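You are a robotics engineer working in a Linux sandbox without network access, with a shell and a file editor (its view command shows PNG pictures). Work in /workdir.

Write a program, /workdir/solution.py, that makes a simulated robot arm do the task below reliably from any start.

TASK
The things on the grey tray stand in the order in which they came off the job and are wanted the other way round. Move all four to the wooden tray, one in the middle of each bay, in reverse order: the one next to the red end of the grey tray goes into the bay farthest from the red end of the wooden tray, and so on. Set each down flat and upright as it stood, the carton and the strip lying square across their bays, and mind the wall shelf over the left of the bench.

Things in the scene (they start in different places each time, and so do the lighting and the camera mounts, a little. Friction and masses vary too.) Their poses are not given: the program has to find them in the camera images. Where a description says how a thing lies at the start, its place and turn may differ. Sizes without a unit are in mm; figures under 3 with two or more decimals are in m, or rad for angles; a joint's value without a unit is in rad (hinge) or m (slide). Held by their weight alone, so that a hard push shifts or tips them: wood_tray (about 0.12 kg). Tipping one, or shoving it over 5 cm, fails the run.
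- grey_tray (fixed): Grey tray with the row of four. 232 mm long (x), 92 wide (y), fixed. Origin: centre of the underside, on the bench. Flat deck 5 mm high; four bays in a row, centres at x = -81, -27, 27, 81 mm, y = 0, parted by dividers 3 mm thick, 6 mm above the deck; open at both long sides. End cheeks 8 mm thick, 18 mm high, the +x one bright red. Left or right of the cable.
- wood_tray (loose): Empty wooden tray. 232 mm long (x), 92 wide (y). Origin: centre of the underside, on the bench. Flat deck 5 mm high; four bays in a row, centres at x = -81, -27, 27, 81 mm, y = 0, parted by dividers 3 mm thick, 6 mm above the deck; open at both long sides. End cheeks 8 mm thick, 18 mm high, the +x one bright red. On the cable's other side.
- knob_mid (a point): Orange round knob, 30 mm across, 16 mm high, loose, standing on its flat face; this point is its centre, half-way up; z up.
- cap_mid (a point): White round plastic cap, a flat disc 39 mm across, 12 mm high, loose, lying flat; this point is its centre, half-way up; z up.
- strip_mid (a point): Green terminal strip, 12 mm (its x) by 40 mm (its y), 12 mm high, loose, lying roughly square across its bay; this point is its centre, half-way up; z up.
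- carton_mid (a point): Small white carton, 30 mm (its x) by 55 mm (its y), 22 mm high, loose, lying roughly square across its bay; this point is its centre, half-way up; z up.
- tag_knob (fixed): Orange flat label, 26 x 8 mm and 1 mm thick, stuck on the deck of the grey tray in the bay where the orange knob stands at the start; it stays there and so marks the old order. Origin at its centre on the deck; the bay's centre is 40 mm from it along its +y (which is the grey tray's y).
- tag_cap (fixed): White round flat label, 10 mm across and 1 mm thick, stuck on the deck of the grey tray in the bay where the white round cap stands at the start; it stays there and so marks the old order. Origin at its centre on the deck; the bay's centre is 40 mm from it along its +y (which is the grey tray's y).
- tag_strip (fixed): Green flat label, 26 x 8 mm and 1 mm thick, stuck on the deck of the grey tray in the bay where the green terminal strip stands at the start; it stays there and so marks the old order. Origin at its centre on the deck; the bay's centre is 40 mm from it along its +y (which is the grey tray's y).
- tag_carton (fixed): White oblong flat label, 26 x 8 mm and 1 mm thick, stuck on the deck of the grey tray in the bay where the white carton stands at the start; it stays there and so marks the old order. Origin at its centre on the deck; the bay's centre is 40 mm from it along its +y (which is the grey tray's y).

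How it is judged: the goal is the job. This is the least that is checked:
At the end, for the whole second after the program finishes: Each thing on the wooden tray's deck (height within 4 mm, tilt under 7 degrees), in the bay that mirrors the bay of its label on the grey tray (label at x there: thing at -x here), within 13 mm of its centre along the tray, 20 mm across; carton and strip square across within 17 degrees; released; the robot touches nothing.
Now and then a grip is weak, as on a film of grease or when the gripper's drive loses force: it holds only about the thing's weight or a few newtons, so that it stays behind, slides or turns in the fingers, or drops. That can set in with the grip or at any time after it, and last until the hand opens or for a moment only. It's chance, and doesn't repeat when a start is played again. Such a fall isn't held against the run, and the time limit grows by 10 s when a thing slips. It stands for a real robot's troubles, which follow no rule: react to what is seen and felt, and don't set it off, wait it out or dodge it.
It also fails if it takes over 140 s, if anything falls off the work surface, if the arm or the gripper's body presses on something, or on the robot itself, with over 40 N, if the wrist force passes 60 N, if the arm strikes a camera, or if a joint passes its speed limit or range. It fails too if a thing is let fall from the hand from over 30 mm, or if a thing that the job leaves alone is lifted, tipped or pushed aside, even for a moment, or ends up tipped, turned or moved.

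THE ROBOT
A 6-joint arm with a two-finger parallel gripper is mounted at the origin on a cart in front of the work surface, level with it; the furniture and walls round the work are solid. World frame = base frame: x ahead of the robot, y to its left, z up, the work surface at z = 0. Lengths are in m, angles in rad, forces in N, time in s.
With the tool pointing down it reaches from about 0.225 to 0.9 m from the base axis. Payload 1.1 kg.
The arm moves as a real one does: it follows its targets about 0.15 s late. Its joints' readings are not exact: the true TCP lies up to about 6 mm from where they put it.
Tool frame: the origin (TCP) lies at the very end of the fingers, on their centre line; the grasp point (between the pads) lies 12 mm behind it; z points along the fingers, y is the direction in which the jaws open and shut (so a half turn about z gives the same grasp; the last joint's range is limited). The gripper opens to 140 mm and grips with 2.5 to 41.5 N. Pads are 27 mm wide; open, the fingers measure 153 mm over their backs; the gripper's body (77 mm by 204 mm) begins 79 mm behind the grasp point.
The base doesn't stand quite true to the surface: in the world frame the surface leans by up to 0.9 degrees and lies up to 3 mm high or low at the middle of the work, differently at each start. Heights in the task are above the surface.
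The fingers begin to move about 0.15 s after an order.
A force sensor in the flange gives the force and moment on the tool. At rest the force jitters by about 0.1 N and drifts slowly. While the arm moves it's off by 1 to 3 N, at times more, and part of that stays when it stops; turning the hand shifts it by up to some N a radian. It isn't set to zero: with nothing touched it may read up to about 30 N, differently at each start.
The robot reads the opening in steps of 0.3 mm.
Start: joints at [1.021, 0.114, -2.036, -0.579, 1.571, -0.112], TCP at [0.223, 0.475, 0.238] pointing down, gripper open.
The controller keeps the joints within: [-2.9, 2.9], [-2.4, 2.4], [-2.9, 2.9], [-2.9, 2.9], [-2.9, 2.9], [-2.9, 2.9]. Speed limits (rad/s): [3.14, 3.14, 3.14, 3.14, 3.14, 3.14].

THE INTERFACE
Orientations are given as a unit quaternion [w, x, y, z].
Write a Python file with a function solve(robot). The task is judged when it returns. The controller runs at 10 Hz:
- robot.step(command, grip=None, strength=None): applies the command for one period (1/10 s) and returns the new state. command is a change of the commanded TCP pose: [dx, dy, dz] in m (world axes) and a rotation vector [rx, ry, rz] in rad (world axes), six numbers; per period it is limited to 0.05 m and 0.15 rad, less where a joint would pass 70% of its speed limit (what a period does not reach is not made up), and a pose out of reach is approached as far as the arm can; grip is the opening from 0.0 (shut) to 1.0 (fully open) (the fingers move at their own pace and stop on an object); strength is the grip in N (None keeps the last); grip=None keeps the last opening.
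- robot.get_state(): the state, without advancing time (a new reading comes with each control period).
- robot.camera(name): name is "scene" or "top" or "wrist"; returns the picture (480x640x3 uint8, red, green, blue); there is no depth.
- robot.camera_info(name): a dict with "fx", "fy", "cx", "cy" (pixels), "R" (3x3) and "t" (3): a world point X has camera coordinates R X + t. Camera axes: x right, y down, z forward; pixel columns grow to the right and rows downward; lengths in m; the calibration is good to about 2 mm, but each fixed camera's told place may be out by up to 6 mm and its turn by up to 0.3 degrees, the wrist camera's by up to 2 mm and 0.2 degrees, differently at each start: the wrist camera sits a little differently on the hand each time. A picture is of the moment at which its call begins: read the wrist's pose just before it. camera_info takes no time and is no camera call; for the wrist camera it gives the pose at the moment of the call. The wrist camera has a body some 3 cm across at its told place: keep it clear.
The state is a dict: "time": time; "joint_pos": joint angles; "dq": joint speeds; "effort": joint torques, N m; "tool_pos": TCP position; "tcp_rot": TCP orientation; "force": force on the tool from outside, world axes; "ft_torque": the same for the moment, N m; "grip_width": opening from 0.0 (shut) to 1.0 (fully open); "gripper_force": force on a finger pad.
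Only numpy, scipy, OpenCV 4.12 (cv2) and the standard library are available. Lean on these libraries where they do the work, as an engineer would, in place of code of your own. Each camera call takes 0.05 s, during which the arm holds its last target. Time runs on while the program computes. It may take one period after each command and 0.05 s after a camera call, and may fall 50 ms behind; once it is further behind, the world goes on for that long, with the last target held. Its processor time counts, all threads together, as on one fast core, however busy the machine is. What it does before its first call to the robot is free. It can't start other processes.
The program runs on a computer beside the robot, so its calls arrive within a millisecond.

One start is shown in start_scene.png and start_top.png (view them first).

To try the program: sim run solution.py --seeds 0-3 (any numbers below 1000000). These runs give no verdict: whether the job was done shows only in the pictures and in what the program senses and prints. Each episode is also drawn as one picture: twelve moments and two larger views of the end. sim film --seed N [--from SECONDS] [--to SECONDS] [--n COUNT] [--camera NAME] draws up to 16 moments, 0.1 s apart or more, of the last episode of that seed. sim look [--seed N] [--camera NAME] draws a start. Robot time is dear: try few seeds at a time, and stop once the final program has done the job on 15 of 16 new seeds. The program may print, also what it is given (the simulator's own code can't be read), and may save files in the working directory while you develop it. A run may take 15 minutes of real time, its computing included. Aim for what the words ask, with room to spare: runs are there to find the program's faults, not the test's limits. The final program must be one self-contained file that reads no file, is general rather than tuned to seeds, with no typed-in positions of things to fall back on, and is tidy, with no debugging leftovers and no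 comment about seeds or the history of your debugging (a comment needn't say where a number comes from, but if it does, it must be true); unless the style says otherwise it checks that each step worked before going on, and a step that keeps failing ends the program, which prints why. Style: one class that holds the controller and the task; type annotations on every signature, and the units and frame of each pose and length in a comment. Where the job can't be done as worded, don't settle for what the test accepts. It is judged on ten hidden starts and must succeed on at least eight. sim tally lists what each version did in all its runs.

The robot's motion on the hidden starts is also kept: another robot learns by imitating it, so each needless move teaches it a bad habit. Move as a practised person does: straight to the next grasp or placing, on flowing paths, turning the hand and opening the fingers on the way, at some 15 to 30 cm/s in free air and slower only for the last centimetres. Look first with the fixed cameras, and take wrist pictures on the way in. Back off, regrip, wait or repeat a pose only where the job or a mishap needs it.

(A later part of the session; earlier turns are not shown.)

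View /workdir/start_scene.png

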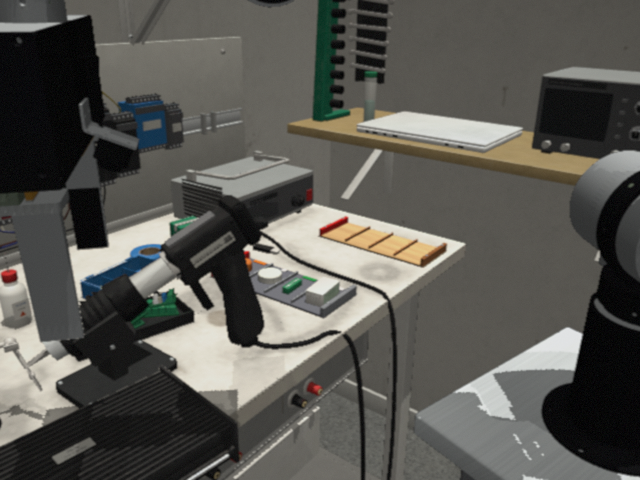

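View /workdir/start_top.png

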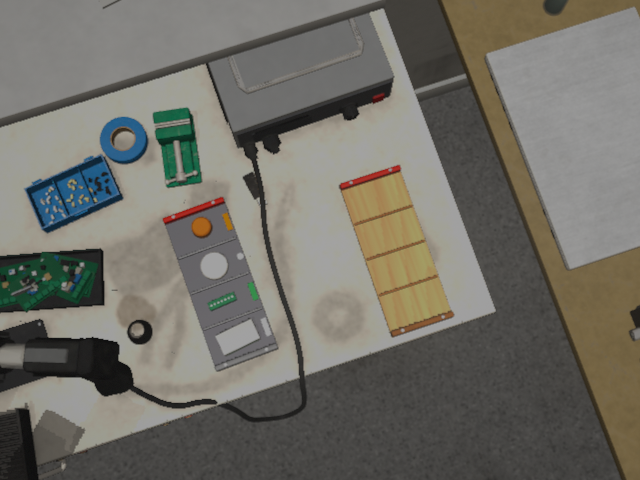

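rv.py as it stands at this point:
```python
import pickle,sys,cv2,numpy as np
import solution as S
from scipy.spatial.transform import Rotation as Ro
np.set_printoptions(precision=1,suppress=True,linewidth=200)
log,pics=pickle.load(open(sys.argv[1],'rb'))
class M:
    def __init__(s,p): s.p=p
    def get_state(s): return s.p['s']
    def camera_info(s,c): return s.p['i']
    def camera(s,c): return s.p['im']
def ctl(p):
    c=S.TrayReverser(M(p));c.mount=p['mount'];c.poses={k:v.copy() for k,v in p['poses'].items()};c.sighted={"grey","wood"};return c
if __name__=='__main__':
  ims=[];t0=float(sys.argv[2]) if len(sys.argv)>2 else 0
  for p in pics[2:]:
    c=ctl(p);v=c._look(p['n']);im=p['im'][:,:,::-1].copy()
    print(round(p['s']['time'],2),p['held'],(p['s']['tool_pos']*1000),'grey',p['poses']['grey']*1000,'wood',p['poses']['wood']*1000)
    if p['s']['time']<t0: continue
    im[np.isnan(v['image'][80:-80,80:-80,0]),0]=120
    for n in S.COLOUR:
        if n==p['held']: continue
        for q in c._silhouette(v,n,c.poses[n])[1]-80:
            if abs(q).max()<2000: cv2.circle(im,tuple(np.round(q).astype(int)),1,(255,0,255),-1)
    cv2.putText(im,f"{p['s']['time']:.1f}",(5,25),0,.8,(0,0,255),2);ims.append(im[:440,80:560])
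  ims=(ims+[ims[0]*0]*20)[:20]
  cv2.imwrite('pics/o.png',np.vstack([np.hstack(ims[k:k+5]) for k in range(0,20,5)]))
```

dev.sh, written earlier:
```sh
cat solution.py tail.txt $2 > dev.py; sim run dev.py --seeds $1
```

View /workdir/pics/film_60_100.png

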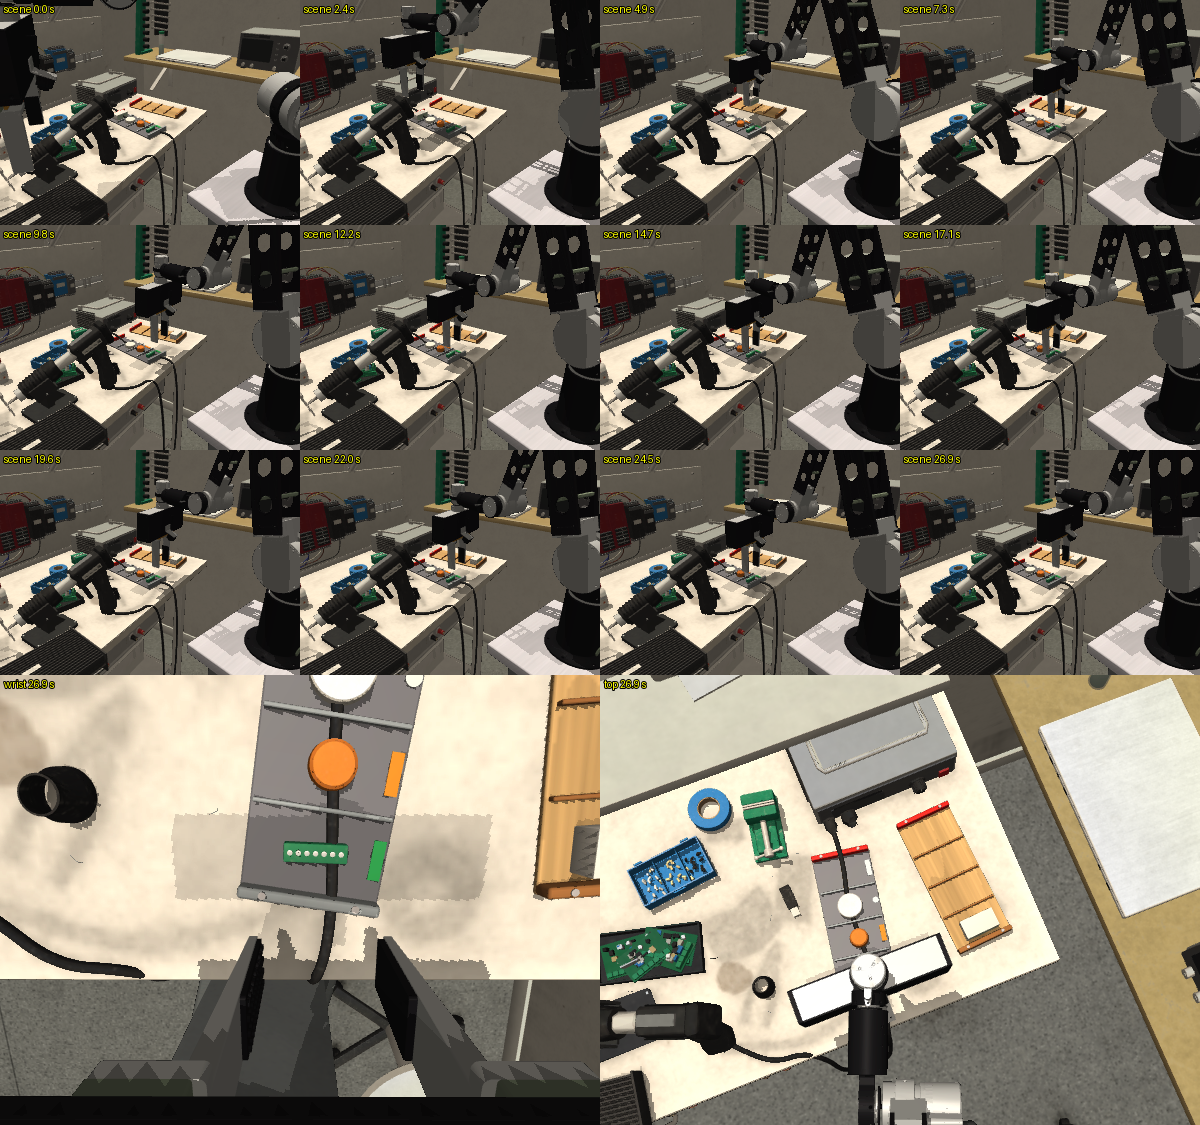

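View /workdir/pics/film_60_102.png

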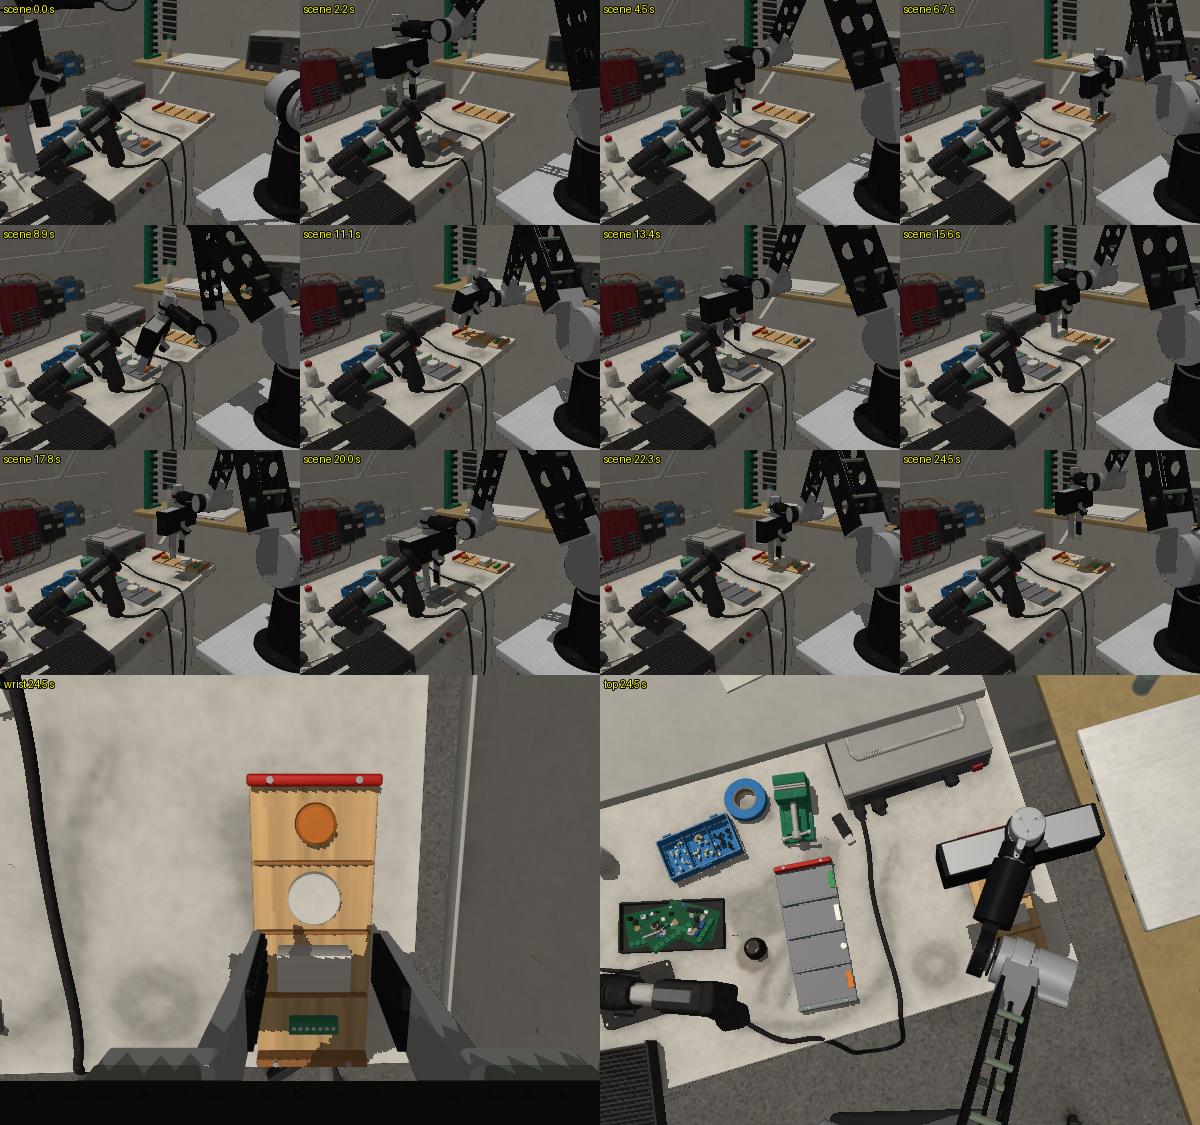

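```bash
cd /workdir && mv r/*.pkl old2/ --backup=numbered; sh dev.sh 100; f=$(ls r/*.pkl); python3 rv.py $f; python3 - $f <<'E'
import pickle,sys,numpy as np
np.set_printoptions(precision=1,suppress=True,linewidth=200)
log,pics=pickle.load(open(sys.argv[1],'rb'))
for l in log:
    if 2.5<l['time']<4 or 5.5<l['time']<9: print(round(l['time'],2),l['held'],np.array(l['tool_pos'])*1000,l['hand'][:3]*1000,np.degrees(l['hand'][3:]),round(l['end'][2]*1000,1),l['force']-l['ff'],round(l['grip_width']*140,1),round(l['gripper_force'],1))
E
```

View /workdir/pics/o.png

```text
seed 100: ran (27.26 s, 2.21 s of it while the program computed)
  peaks (forces smoothed over 0.04 s; joint_speed as a share of its limit): {'wrist_N': 55.31, 'joint_speed': 0.26}
  printed:
    0.0 carton -0.081 [0. 0. 0.] [5. 0. 7.] -> [0. 0. 0.] [5. 0. 7.]
        touch place dz 1.2 F [-3.5  1.8 12. ]
    6.3 strip 0.081 [0. 0. 0.] [4. 0. 7.] -> [0. 0. 0.] [4. 0. 7.]
        touch PICK dz 5.0 F [-21.3  -2.6  45.4]
    strip: a finger came down on something
        9.5 found strip on grey [453.  22.  -2. 220.] score 0.37
    9.5 strip 0.081 [0. 0. 0.] [4. 0. 7.] -> [0. 0. 0.] [4. 0. 7.]
        touch PICK dz 5.4 F [-19.9   1.   38.6]
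    strip: a finger came down on something
        12.7 found strip on grey [454.  22.  -2. 220.] score 0.45
    12.7 strip 0.081 [0. 0. 0.] [4. 0. 7.] -> [0. 0. 0.] [4. 0. 7.]
        touch PICK dz 5.1 F [-22.    1.7  40.4]
    strip: a finger came down on something
        15.9 found strip on grey [454.  22.  -2. 220.] score 0.46
    15.9 strip 0.081 [0. 0. 0.] [4. 0. 7.] -> [0. 0. 0.] [4. 0. 7.]
        touch PICK dz 5.3 F [-19.8   1.1  38.5]
    strip: a finger came down on something
        19.1 found strip on grey [453.  22.  -2. 218.] score 0.45
    19.1 strip 0.081 [0. 0. 0.] [4. 0. 7.] -> [0. 0. 0.] [4. 0. 7.]
        touch PICK dz 5.5 F [-19.8   0.6  38.3]
    strip: a finger came down on something
        22.3 found strip on grey [453.  22.  -2. 220.] score 0.44
    22.3 strip 0.081 [0. 0. 0.] [4. 0. 7.] -> [0. 0. 0.] [4. 0. 7.]
        touch PICK dz 5.4 F [-20.3   1.3  39.2]
    strip: a finger came down on something
        25.5 found strip on grey [453.  22.  -2. 222.] score 0.44
    Stopped the strip is not in its bay after 6 attempts
    strip [-158.2  188.5] -6  knob [-49.5 176.6] -12  cap [ 57.2 168.4] -12  carton [-5.2 -1.5] -0
    r/2993_13493.pkl
seed 100 drawn, picture: /workdir/pics/film_61_100.png
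1 run
2.58 None [560.9  90.2 118.8] grey [536.1  29.   -5.1 102.7] wood [ 589.8 -132.3   -5.1  311. ]
2.92 None [604.7  47.4  59.4] grey [536.   31.2  -3.4 106.8] wood [ 589.8 -132.3   -5.1  311. ]
4.78 carton [569.6 -48.7  55.5] grey [536.   31.2  -3.4 106.8] wood [ 588.2 -135.1   -6.5  316.2]
5.22 carton [ 520.2 -146.5   42.4] grey [536.   31.2  -3.4 106.8] wood [ 587.3 -132.5   -3.9  314.5]
6.28 None [ 510.1 -157.9    7.4] grey [536.   31.2  -3.4 106.8] wood [ 586.9 -131.6   -3.8  325.1]
7.33 None [465.3  -3.5  48.7] grey [535.7  33.7  -6.6 110.1] wood [ 586.9 -131.6   -3.8  325.1]
8.78 None [455.6  25.8  53.5] grey [535.7  33.7  -6.6 110.1] wood [ 586.9 -131.6   -3.8  325.1]
9.53 None [418.7  15.5  85.3] grey [535.7  33.7  -6.6 110.1] wood [ 586.9 -131.6   -3.8  325.1]
10.49 None [450.8  21.1  36.6] grey [535.8  32.7  -6.9 110.7] wood [ 586.9 -131.6   -3.8  325.1]
11.94 None [453.5  21.6  54.2] grey [535.8  32.7  -6.9 110.7] wood [ 586.9 -131.6   -3.8  325.1]
12.69 None [415.5  10.8  85.2] grey [535.8  32.7  -6.9 110.7] wood [ 586.9 -131.6   -3.8  325.1]
13.67 None [450.5  21.1  37.8] grey [535.8  32.7  -6.6 110.9] wood [ 586.9 -131.6   -3.8  325.1]
15.12 None [453.4  22.8  54.2] grey [535.8  32.7  -6.6 110.9] wood [ 586.9 -131.6   -3.8  325.1]
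15.87 None [415.5  11.9  85.2] grey [535.8  32.7  -6.6 110.9] wood [ 586.9 -131.6   -3.8  325.1]
16.93 None [450.6  21.1  37.9] grey [535.8  32.7  -6.8 110.7] wood [ 586.9 -131.6   -3.8  325.1]
18.38 None [453.5  22.8  54.2] grey [535.8  32.7  -6.8 110.7] wood [ 586.9 -131.6   -3.8  325.1]
19.13 None [415.5  11.9  85.2] grey [535.8  32.7  -6.8 110.7] wood [ 586.9 -131.6   -3.8  325.1]
20.1 None [450.5  21.1  37.7] grey [535.8  32.8  -7.  110.6] wood [ 586.9 -131.6   -3.8  325.1]
21.55 None [453.4  22.8  54.2] grey [535.8  32.8  -7.  110.6] wood [ 586.9 -131.6   -3.8  325.1]
22.3 None [415.4  11.9  85.2] grey [535.8  32.8  -7.  110.6] wood [ 586.9 -131.6   -3.8  325.1]
23.3 None [450.5  21.1  37.6] grey [535.8  32.7  -6.9 110.7] wood [ 586.9 -131.6   -3.8  325.1]
24.75 None [453.4  22.8  54.2] grey [535.8  32.7  -6.9 110.7] wood [ 586.9 -131.6   -3.8  325.1]
25.5 None [415.4  11.8  85.3] grey [535.8  32.7  -6.9 110.7] wood [ 586.9 -131.6   -3.8  325.1]
2.58 None [560.9  90.2 118.8] [566.8  84.4 111.5] [11.6  0.   0. ] 10.0 [0.  0.9 0.2] 68.9 0.0
2.73 None [578.3  70.2  97.1] [580.5  68.7  95. ] [9.4 0.  0. ] 4.9 [-1.1 -0.   1.1] 68.9 0.0
2.83 None [592.9  58.   80.5] [599.   52.4  69.8] [6.7 0.  0. ] 4.9 [1.8 1.3 0.3] 68.9 0.0
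2.92 None [604.7  47.4  59.4] [610.2  43.3  49.5] [5.1 0.  0. ] 4.9 [-0.6 -0.8 -0.5] 68.9 0.0
3.08 None [612.9  40.9  36. ] [615.8  40.6  33.6] [4.4 0.  0. ] 6.6 [-0.4 -0.6 -0.8] 68.9 0.0
3.17 None [616.   41.2  26.8] [617.3  43.7  20.9] [4.4 0.  0. ] 6.6 [ 0.3 -0.1  0.1] 68.9 0.0
3.27 None [616.8  42.6  19.3] [617.2  44.6  15.7] [4.4 0.  0. ] 6.6 [ 0.1  0.4 -0.1] 68.9 0.0
3.38 None [617.1  43.6  14.7] [617.2  44.6  12. ] [4.4 0.  0. ] 6.6 [ 0.2  0.8 -0.1] 68.9 0.0
3.48 None [617.4  44.1  11.8] [617.2  44.6   9.7] [4.4 0.  0. ] 6.6 [-0.2  0.2 -0.3] 68.9 0.0
3.58 None [617.5  44.4   9.5] [617.2  44.6   8. ] [4.4 0.  0. ] 6.6 [0.1 0.1 0.2] 68.9 0.0
3.67 None [617.5  44.7   7.5] [617.2  44.6   6.6] [4.4 0.  0. ] 6.6 [-0.5 -0.8  0.3] 68.9 0.0
3.77 None [617.4  44.8   6.6] [617.2  44.6   6.6] [4.4 0.  0. ] 6.6 [-0.6 -1.4  1.1] 64.2 0.6
3.88 None [617.6  44.8   6.6] [617.2  44.6   6.6] [4.4 0.  0. ] 6.6 [-1.  -0.7  1.6] 55.0 14.0
3.98 None [617.6  44.8   6.6] [617.2  44.6   6.6] [4.4 0.  0. ] 6.6 [-0.9 -0.8  1.5] 55.0 14.0
5.58 carton [ 510.8 -157.2   14.8] [ 510.3 -157.6   13. ] [18.  0.  0.] 6.1 [0.2 0.2 0. ] 55.0 14.0
5.67 carton [ 510.4 -157.    11.3] [ 510.3 -157.6   10.1] [18.  0.  0.] 6.1 [ 0.4 -0.1  0.1] 55.0 14.0
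5.78 carton [ 510.3 -157.2    9.1] [ 510.3 -157.6    8.2] [18.  0.  0.] 6.1 [0.  0.1 0.2] 55.0 14.0
5.88 carton [ 510.2 -157.5    7.3] [ 510.3 -157.6    6.6] [18.  0.  0.] 6.1 [0.3 0.2 0.3] 55.0 14.1
5.97 carton [ 510.8 -158.     7.3] [ 510.3 -157.6    6.1] [18.  0.  0.] 6.1 [-3.5  1.8 12. ] 55.0 14.3
6.08 None [ 511.3 -158.3    7.3] [ 510.3 -157.6    8.3] [18.  0.  0.] 6.1 [-4.1  2.1 14.7] 55.0 14.3
6.17 None [ 510.7 -158.1    7.3] [ 510.3 -157.6    8.3] [18.  0.  0.] 6.1 [0.4 0.9 1.9] 59.9 0.7
6.28 None [ 510.1 -157.9    7.4] [ 510.3 -157.6    8.3] [18.  0.  0.] 6.1 [0.3 0.3 0.5] 66.1 0.0
6.42 None [ 509.7 -158.     7.9] [ 510.3 -157.6    8.3] [18.  0.  0.] 5.1 [-0.1  0.1  0.1] 67.0 0.0
6.53 None [ 509.1 -157.8   11.9] [ 510.3 -157.6   14.2] [18.  0.  0.] 5.1 [-0.1 -0.1 -0.2] 67.0 0.0
6.62 None [ 508.9 -157.4   22.9] [ 510.3 -157.6   27.9] [18.  0.  0.] 5.1 [ 0.4 -0.9  0.1] 67.0 0.0
6.72 None [ 507.7 -150.5   38.2] [ 507.1 -146.8   44.6] [17.7  0.   0. ] 5.1 [ 1.2 -1.4  0.2] 67.0 0.0
6.83 None [ 503.  -131.9   49.3] [ 499.6 -121.4   51.9] [16.9  0.   0. ] 5.1 [-0.3 -0.5  0.5] 62.4 0.0
6.92 None [ 495.2 -106.8   53.8] [491.7 -94.9  54.4] [16.1  0.   0. ] 5.1 [-0.6  1.8 -0.2] 55.0 0.0
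7.03 None [487.3 -80.4  55.2] [483.8 -68.3  54.9] [15.3  0.   0. ] 5.1 [-0.8  0.2 -0.1] 54.0 0.0
7.12 None [479.5 -53.7  55. ] [476.  -41.6  54.4] [14.5  0.   0. ] 5.1 [ 0.3  0.2 -0.4] 54.0 0.0
7.22 None [471.9 -27.3  53.1] [468.1 -15.1  51.8] [13.7  0.   0. ] 5.1 [0.4 0.7 0.5] 54.0 0.0
7.33 None [465.3  -3.5  48.7] [461.    8.9  45.2] [13.  0.  0.] 5.1 [-0.6  0.5  0.8] 54.0 0.0
7.47 None [458.7  16.8  36.7] [457.3  21.6  34.4] [12.6  0.   0. ] 1.9 [-0.3  0.9 -0. ] 54.0 0.0
7.58 None [457.9  21.5  26.4] [456.6  24.8  19.1] [12.7  0.   0. ] 1.9 [ 0.5 -0.5 -0. ] 54.0 0.0
7.67 None [456.6  23.4  16.4] [456.5  25.6  11.8] [12.8  0.   0. ] 1.9 [-0.5 -0.3 -0.8] 54.0 0.0
7.78 None [456.3  24.1  10.5] [456.5  25.6   7.8] [12.8  0.   0. ] 1.9 [-0.2 -0.3 -0.4] 54.0 0.0
7.88 None [456.4  24.4   7.1] [456.5  25.6   5.4] [12.8  0.   0. ] 1.9 [-0.9  0.   2.3] 54.0 1.7
7.97 None [456.5  24.4   6.9] [456.5  25.6   3.6] [12.8  0.   0. ] 1.9 [-21.3  -2.6  45.4] 54.0 22.7
8.07 None [456.5  24.5   7.1] [456.5  25.6   7.9] [12.8  0.   0. ] 54.9 [-9.9 -3.8 24.3] 54.0 12.4
8.18 None [454.8  25.2   9.8] [456.5  25.6  13.8] [12.8  0.   0. ] 54.9 [ 0.9  0.8 -2. ] 54.0 0.0
8.28 None [454.7  25.3  21. ] [456.5  25.6  27.4] [12.8  0.   0. ] 54.9 [ 1.  -0.1 -0.6] 54.0 0.0
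8.38 None [455.5  25.3  36.1] [456.5  25.6  44.2] [12.8  0.   0. ] 54.9 [ 0.5 -0.5 -0. ] 54.0 0.0
8.47 None [456.4  25.3  48.1] [456.5  25.6  53.2] [12.8  0.   0. ] 54.9 [0.6 0.3 0.4] 54.0 0.0
8.57 None [456.4  25.5  53.1] [456.5  25.6  54.9] [12.8  0.   0. ] 54.9 [ 0.1  0.7 -0. ] 54.0 0.0
8.68 None [455.9  25.6  53.6] [456.5  25.6  54.9] [12.8  0.   0. ] 54.9 [ 0.1  0.6 -0.5] 54.0 0.0
8.78 None [455.6  25.8  53.5] [456.5  25.6  54.9] [12.8  0.   0. ] 54.9 [ 0.1  0.5 -0.7] 54.0 0.0
8.93 None [455.8  25.8  54.5] [456.5  25.6  54.9] [12.8  0.   0. ] 84.9 [ 0.2  0.6 -0.5] 54.0 0.0
```

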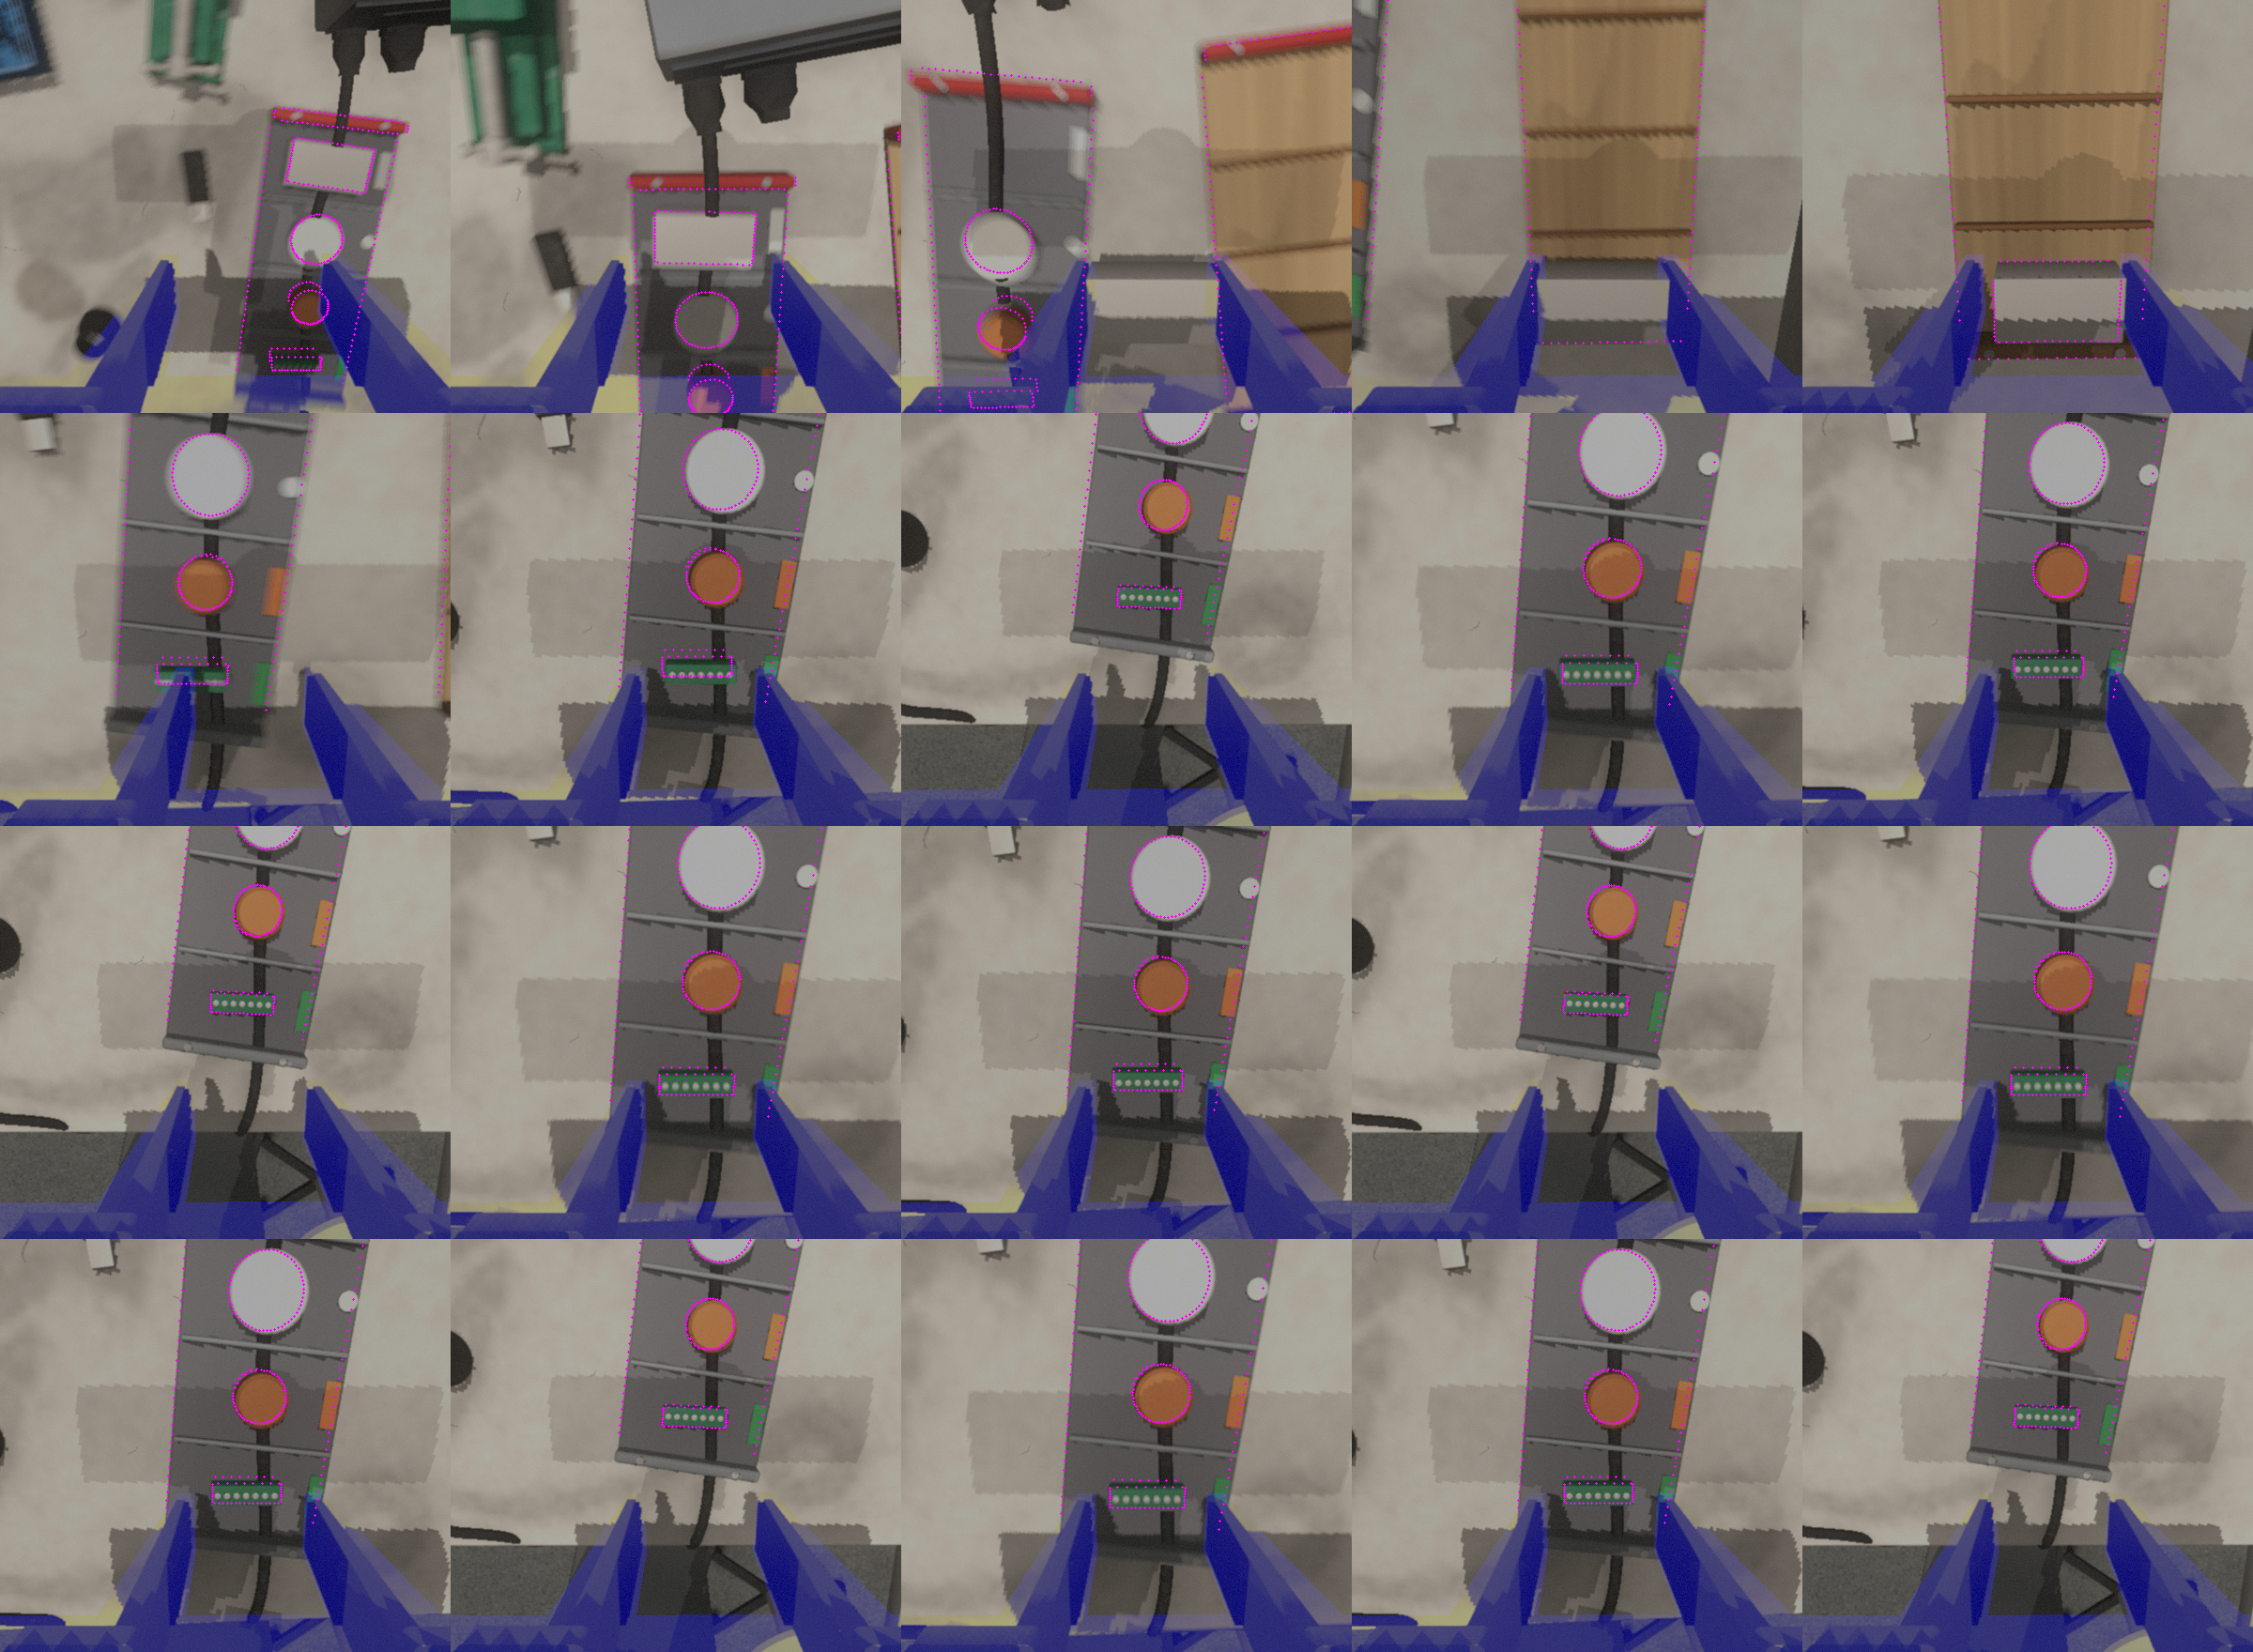

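```bash
cd /workdir && for f in old2/*.~1~; do mv $f ${f%.pkl.~1~}a.pkl; done; ls old2 old; cat > t11.py <<'E'
import os;os.environ['OMP_NUM_THREADS']='1'
import sys,glob,pickle
files=sorted(glob.glob('r/*.pkl')+glob.glob('old2/*.pkl'));sys.argv=['',files[0]]
from rv import *
from multiprocessing import Pool
np.set_printoptions(precision=1)
def free(c,v,n):
    v=c._without_cable(v);old=c.poses[n]
    sc,p=max((c._search(v,n,old+(0,0,dz,0),.008,(0,-.02,.02)) for dz in np.arange(-.009,.0091,.003)),key=lambda f:f[0])
    for _ in range(2): p=c._fit(v,n,p,p,(.01,.01,.01,.03))
    return sc,p
def work(f):
    cv2.setNumThreads(1)
    log,pics=pickle.load(open(f,'rb'));out=[];txt=[]
    T=np.array([l['time'] for l in log]);X=np.array([l['tool_pos'] for l in log]);prev=None
    for p in pics[2:]:
        c=ctl(p);tp=np.array(p['s']['tool_pos']);n=c._nearest_tray(np.r_[tp,0]);t=p['s']['time']
        at=lambda t:np.array([np.interp(t,T,x) for x in X.T]);vel=(at(t+.05)-at(t-.05))/.1
        sc,q=free(c,c._look('wrist'),n)
        if n=='wood' and prev and prev[0]=='wood' and prev[3] and not p['held'] and t-prev[4]<1.6 and np.linalg.norm(vel)<.02:
            out.append(np.r_[prev[2],(prev[1]-q)[:3]*1000])
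        txt.append(f"{t:.1f} {n} {p['held']} {tp*1000} v {vel*1000} sc {sc:.2f} free {q*1000} used {c.poses[n]*1000}")
        prev=(n,q,vel,p['held'],t)
    return np.array(out),txt
R=Pool(4).map(work,files)
for f,(o,txt) in zip(files,R):
    if '2993' in f or '2958' in f: print('\n'.join(txt[:16]))
for f,(o,txt) in zip(files,R):
    if len(o): print(f,len(o),'tau ms',round((o[:,:3]*o[:,3:]).sum()/(o[:,:3]**2).sum(),1),'dz',o[:,5],'vz',o[:,2]*1000)
E
python3 t11.py
```

```text
old:
2963_13581.pkl
3018_13518.pkl
3072_13579.pkl
3138_13551.pkl
3182_13648.pkl
3199_13396.pkl
3332_13338.pkl
3359_13349.pkl
3359_13565.pkl

old2:
2956_13610.pkl
2956_13610a.pkl
2958_13262.pkl
2963_13581.pkl
3007_13502.pkl
3018_13518.pkl
3072_13579.pkl
3113_13289.pkl
3138_13551.pkl
3182_13648.pkl
3199_13396.pkl
3332_13338.pkl
3359_13349.pkl
3359_13565.pkl
2.3 grey None [525.8 186.2 129.6] v [ 128.1  -81.4 -187. ] sc 0.62 free [500.5 150.9   1.7 107.9] used [500.5 150.9   1.5 108.3]
2.7 grey None [567.8 161.   62.4] v [  77.2  -50.8 -187.7] sc 0.40 free [500.9 151.1  -1.  109.5] used [501.  151.4   0.2 109.4]
4.9 wood cap [520.2 -52.5  62.3] v [ -70.5 -250.3   -1.9] sc 0.34 free [ 575.2 -153.7  -14.8  180.1] used [ 570.  -151.3   -5.5  193. ]
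5.3 wood cap [ 498.4 -139.9   51.2] v [ -50.8 -197.5  -91.7] sc 0.31 free [ 562.5 -151.7  -13.6  189.3] used [ 566.3 -149.6   -7.1  194.8]
6.2 wood None [ 486.9 -165.4    4.3] v [-4.4  0.2  2.9] sc 0.43 free [ 568.8 -146.4   -3.   182. ] used [ 568.7 -146.4   -3.1  182.4]
8.5 grey None [422.6 125.6  49.8] v [-23.2  91.3 -88.4] sc 0.64 free [498.8 151.4   0.6 109.8] used [501.  151.6   0.6 110.3]
11.2 wood strip [ 642.7 -123.    41.6] v [  63.3  -84.  -109.1] sc 0.57 free [ 570.3 -146.2   -8.2  183. ] used [ 570.2 -146.5   -7.   184. ]
12.0 wood None [ 650.8 -132.2    7.8] v [-3.3 -1.4  5.2] sc 0.50 free [ 569.  -146.7   -0.7  185.2] used [ 569.7 -145.4   -6.9  183.7]
14.0 grey None [540.9 132.7  55.8] v [-48.4 118.1 -66.1] sc 0.57 free [498.8 152.    2.4 105.5] used [498.7 152.1   0.2 111.8]
16.7 wood carton [ 542.9 -137.9   42.6] v [   0.7 -122.1 -108.7] sc 0.33 free [ 573.8 -147.6   -7.9  183.9] used [ 570.2 -148.    -7.2  182.8]
17.5 wood None [ 544.6 -153.3    7.4] v [-2.9 -1.   5. ] sc 0.34 free [ 572.4 -146.    -2.5  183.4] used [ 569.9 -146.5   -2.6  183.5]
19.1 grey None [478.  130.6  49. ] v [-36.8 137.9 -92.7] sc 0.39 free [497.  153.6  -6.5 114.2] used [498.4 154.6  -0.9 113. ]
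21.6 wood knob [ 590.5 -122.4   50.5] v [  59.9 -154.8  -94. ] sc 0.51 free [ 570.3 -149.6  -10.9  184. ] used [ 569.5 -147.8   -4.6  183.2]
22.7 wood None [ 596.7 -143.5    5.2] v [-2.4 -0.2  4.1] sc 0.60 free [ 569.2 -146.2   -2.4  182.8] used [ 569.2 -146.2   -2.5  182.8]
23.7 wood None [ 595.3 -143.1  115.4] v [-2.3  0.8 -1.4] sc 0.69 free [ 568.9 -146.5   -3.3  183.3] used [ 568.9 -146.5   -3.2  183.2]
2.6 grey None [560.9  90.2 118.8] v [ 127.8 -145.8 -152.2] sc 0.65 free [536.2  28.8  -6.2 101.9] used [536.1  29.   -5.1 102.7]
2.9 grey None [604.7  47.4  59.4] v [  86.1  -74.8 -183.5] sc 0.57 free [536.1  31.3  -2.9 106.3] used [536.   31.2  -3.4 106.8]
4.8 grey carton [569.6 -48.7  55.5] v [-116.8 -224.8    0.6] sc 0.52 free [532.1  28.2  -2.8 115.7] used [536.   31.2  -3.4 106.8]
5.2 wood carton [ 520.2 -146.5   42.4] v [ -69.  -127.7  -85.9] sc 0.32 free [ 584.6 -133.2   -3.2  315.6] used [ 587.3 -132.5   -3.9  314.5]
6.3 wood None [ 510.1 -157.9    7.4] v [-4.1  0.7  2.3] sc 0.37 free [ 589.8 -131.4    0.2  327.6] used [ 586.9 -131.6   -3.8  325.1]
7.3 grey None [465.3  -3.5  48.7] v [-55.4 186.7 -62.2] sc 0.44 free [528.4  34.  -11.1 110. ] used [535.7  33.7  -6.6 110.1]
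8.8 grey None [455.6  25.8  53.5] v [-0.5  1.   2.8] sc 0.52 free [529.4  31.1   1.2 112.1] used [535.7  33.7  -6.6 110.1]
9.5 grey None [418.7  15.5  85.3] v [-10.1  -3.5   0.6] sc 0.49 free [530.1  30.8   1.4 111.7] used [535.7  33.7  -6.6 110.1]
10.5 grey None [450.8  21.1  36.6] v [  21.     6.  -106.2] sc 0.49 free [535.2  31.8  -0.3 111.6] used [535.8  32.7  -6.9 110.7]
11.9 grey None [453.5  21.6  54.2] v [-2.4  0.   2. ] sc 0.52 free [540.4  32.3   1.2 111.7] used [535.8  32.7  -6.9 110.7]
12.7 grey None [415.5  10.8  85.2] v [-9.4 -2.4  0.9] sc 0.48 free [531.5  31.    1.3 111.9] used [535.8  32.7  -6.9 110.7]
13.7 grey None [450.5  21.1  37.8] v [  25.8   10.1 -108.7] sc 0.49 free [533.6  31.6  -0.4 111.5] used [535.8  32.7  -6.6 110.9]
15.1 grey None [453.4  22.8  54.2] v [-2.3 -0.2  1.8] sc 0.53 free [531.6  31.3   1.1 111.5] used [535.8  32.7  -6.6 110.9]
15.9 grey None [415.5  11.9  85.2] v [-9.3 -1.8  1.2] sc 0.48 free [531.5  31.    1.3 112.8] used [535.8  32.7  -6.6 110.9]
16.9 grey None [450.6  21.1  37.9] v [  25.7    9.2 -108. ] sc 0.49 free [535.6  31.8  -0.3 111.4] used [535.8  32.7  -6.8 110.7]
18.4 grey None [453.5  22.8  54.2] v [-2.2 -0.4  2. ] sc 0.53 free [531.2  31.3   1.1 111.4] used [535.8  32.7  -6.8 110.7]
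old2/2956_13610.pkl 4 tau ms -3.1 dz [ 0.4 -1.2  0.3  0.2] vz [-70.9 -47.6 -85.4 -78.7]
old2/2956_13610a.pkl 4 tau ms -10.6 dz [ 0.  -0.9  0.2 -0.3] vz [-62.9 -66.5 -68.2 -67.2]
old2/2958_13262.pkl 4 tau ms 39.5 dz [-10.6  -7.5  -5.4  -8.6] vz [ -91.7 -109.1 -108.7  -94. ]
old2/2963_13581.pkl 5 tau ms 1.0 dz [-0.  -0.5 -0.1 -0.1 -1.4] vz [-59.  -65.8 -64.6  15.2 -44.4]
old2/3007_13502.pkl 4 tau ms -0.2 dz [-0.  -0.7  0.9 -0.4] vz [-55.9 -61.7 -54.9 -78.1]
old2/3018_13518.pkl 4 tau ms 1.3 dz [ 0.4 -0.1 -0.1 -0.1] vz [-23.  -46.9 -41.5 -56.6]
old2/3072_13579.pkl 4 tau ms 6.9 dz [-0.7 -0.7 -0.6 -0.7] vz [-65.9 -75.4 -64.7 -71.8]
old2/3113_13289.pkl 4 tau ms -4.2 dz [-0.  -0.2 -0.1 -0.4] vz [-63.1 -68.2 -75.4 -74.2]
old2/3138_13551.pkl 4 tau ms 1.7 dz [-0.8 -0.9 -0.4 -1.3] vz [-38.3 -71.8 -36.1 -42.3]
old2/3182_13648.pkl 5 tau ms -2.8 dz [ 0.8 -0.1 -0.2 -0.   0.1] vz [ -2.6 -71.2 -85.8 -92.1 -77. ]
old2/3199_13396.pkl 4 tau ms 2.4 dz [-0.1 -0.7  0.  -0.3] vz [-31.3 -63.7 -34.5 -47.8]
old2/3332_13338.pkl 5 tau ms 0.1 dz [-0.3  1.1 -0.1  0.2  0.3] vz [-57.4 -33.  115.3 -49.6 -58.4]
old2/3359_13349.pkl 4 tau ms 1.1 dz [-0.3  0.4  0.1 -0.2] vz [-38.6 -73.8 -26.1 -58.7]
old2/3359_13565.pkl 4 tau ms 13.5 dz [-1.9 -0.8 -4.6 -2.3] vz [-49.5 -61.9 -46.1 -80.9]
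r/2993_13493.pkl 1 tau ms 31.0 dz [-3.4] vz [-85.9]
```

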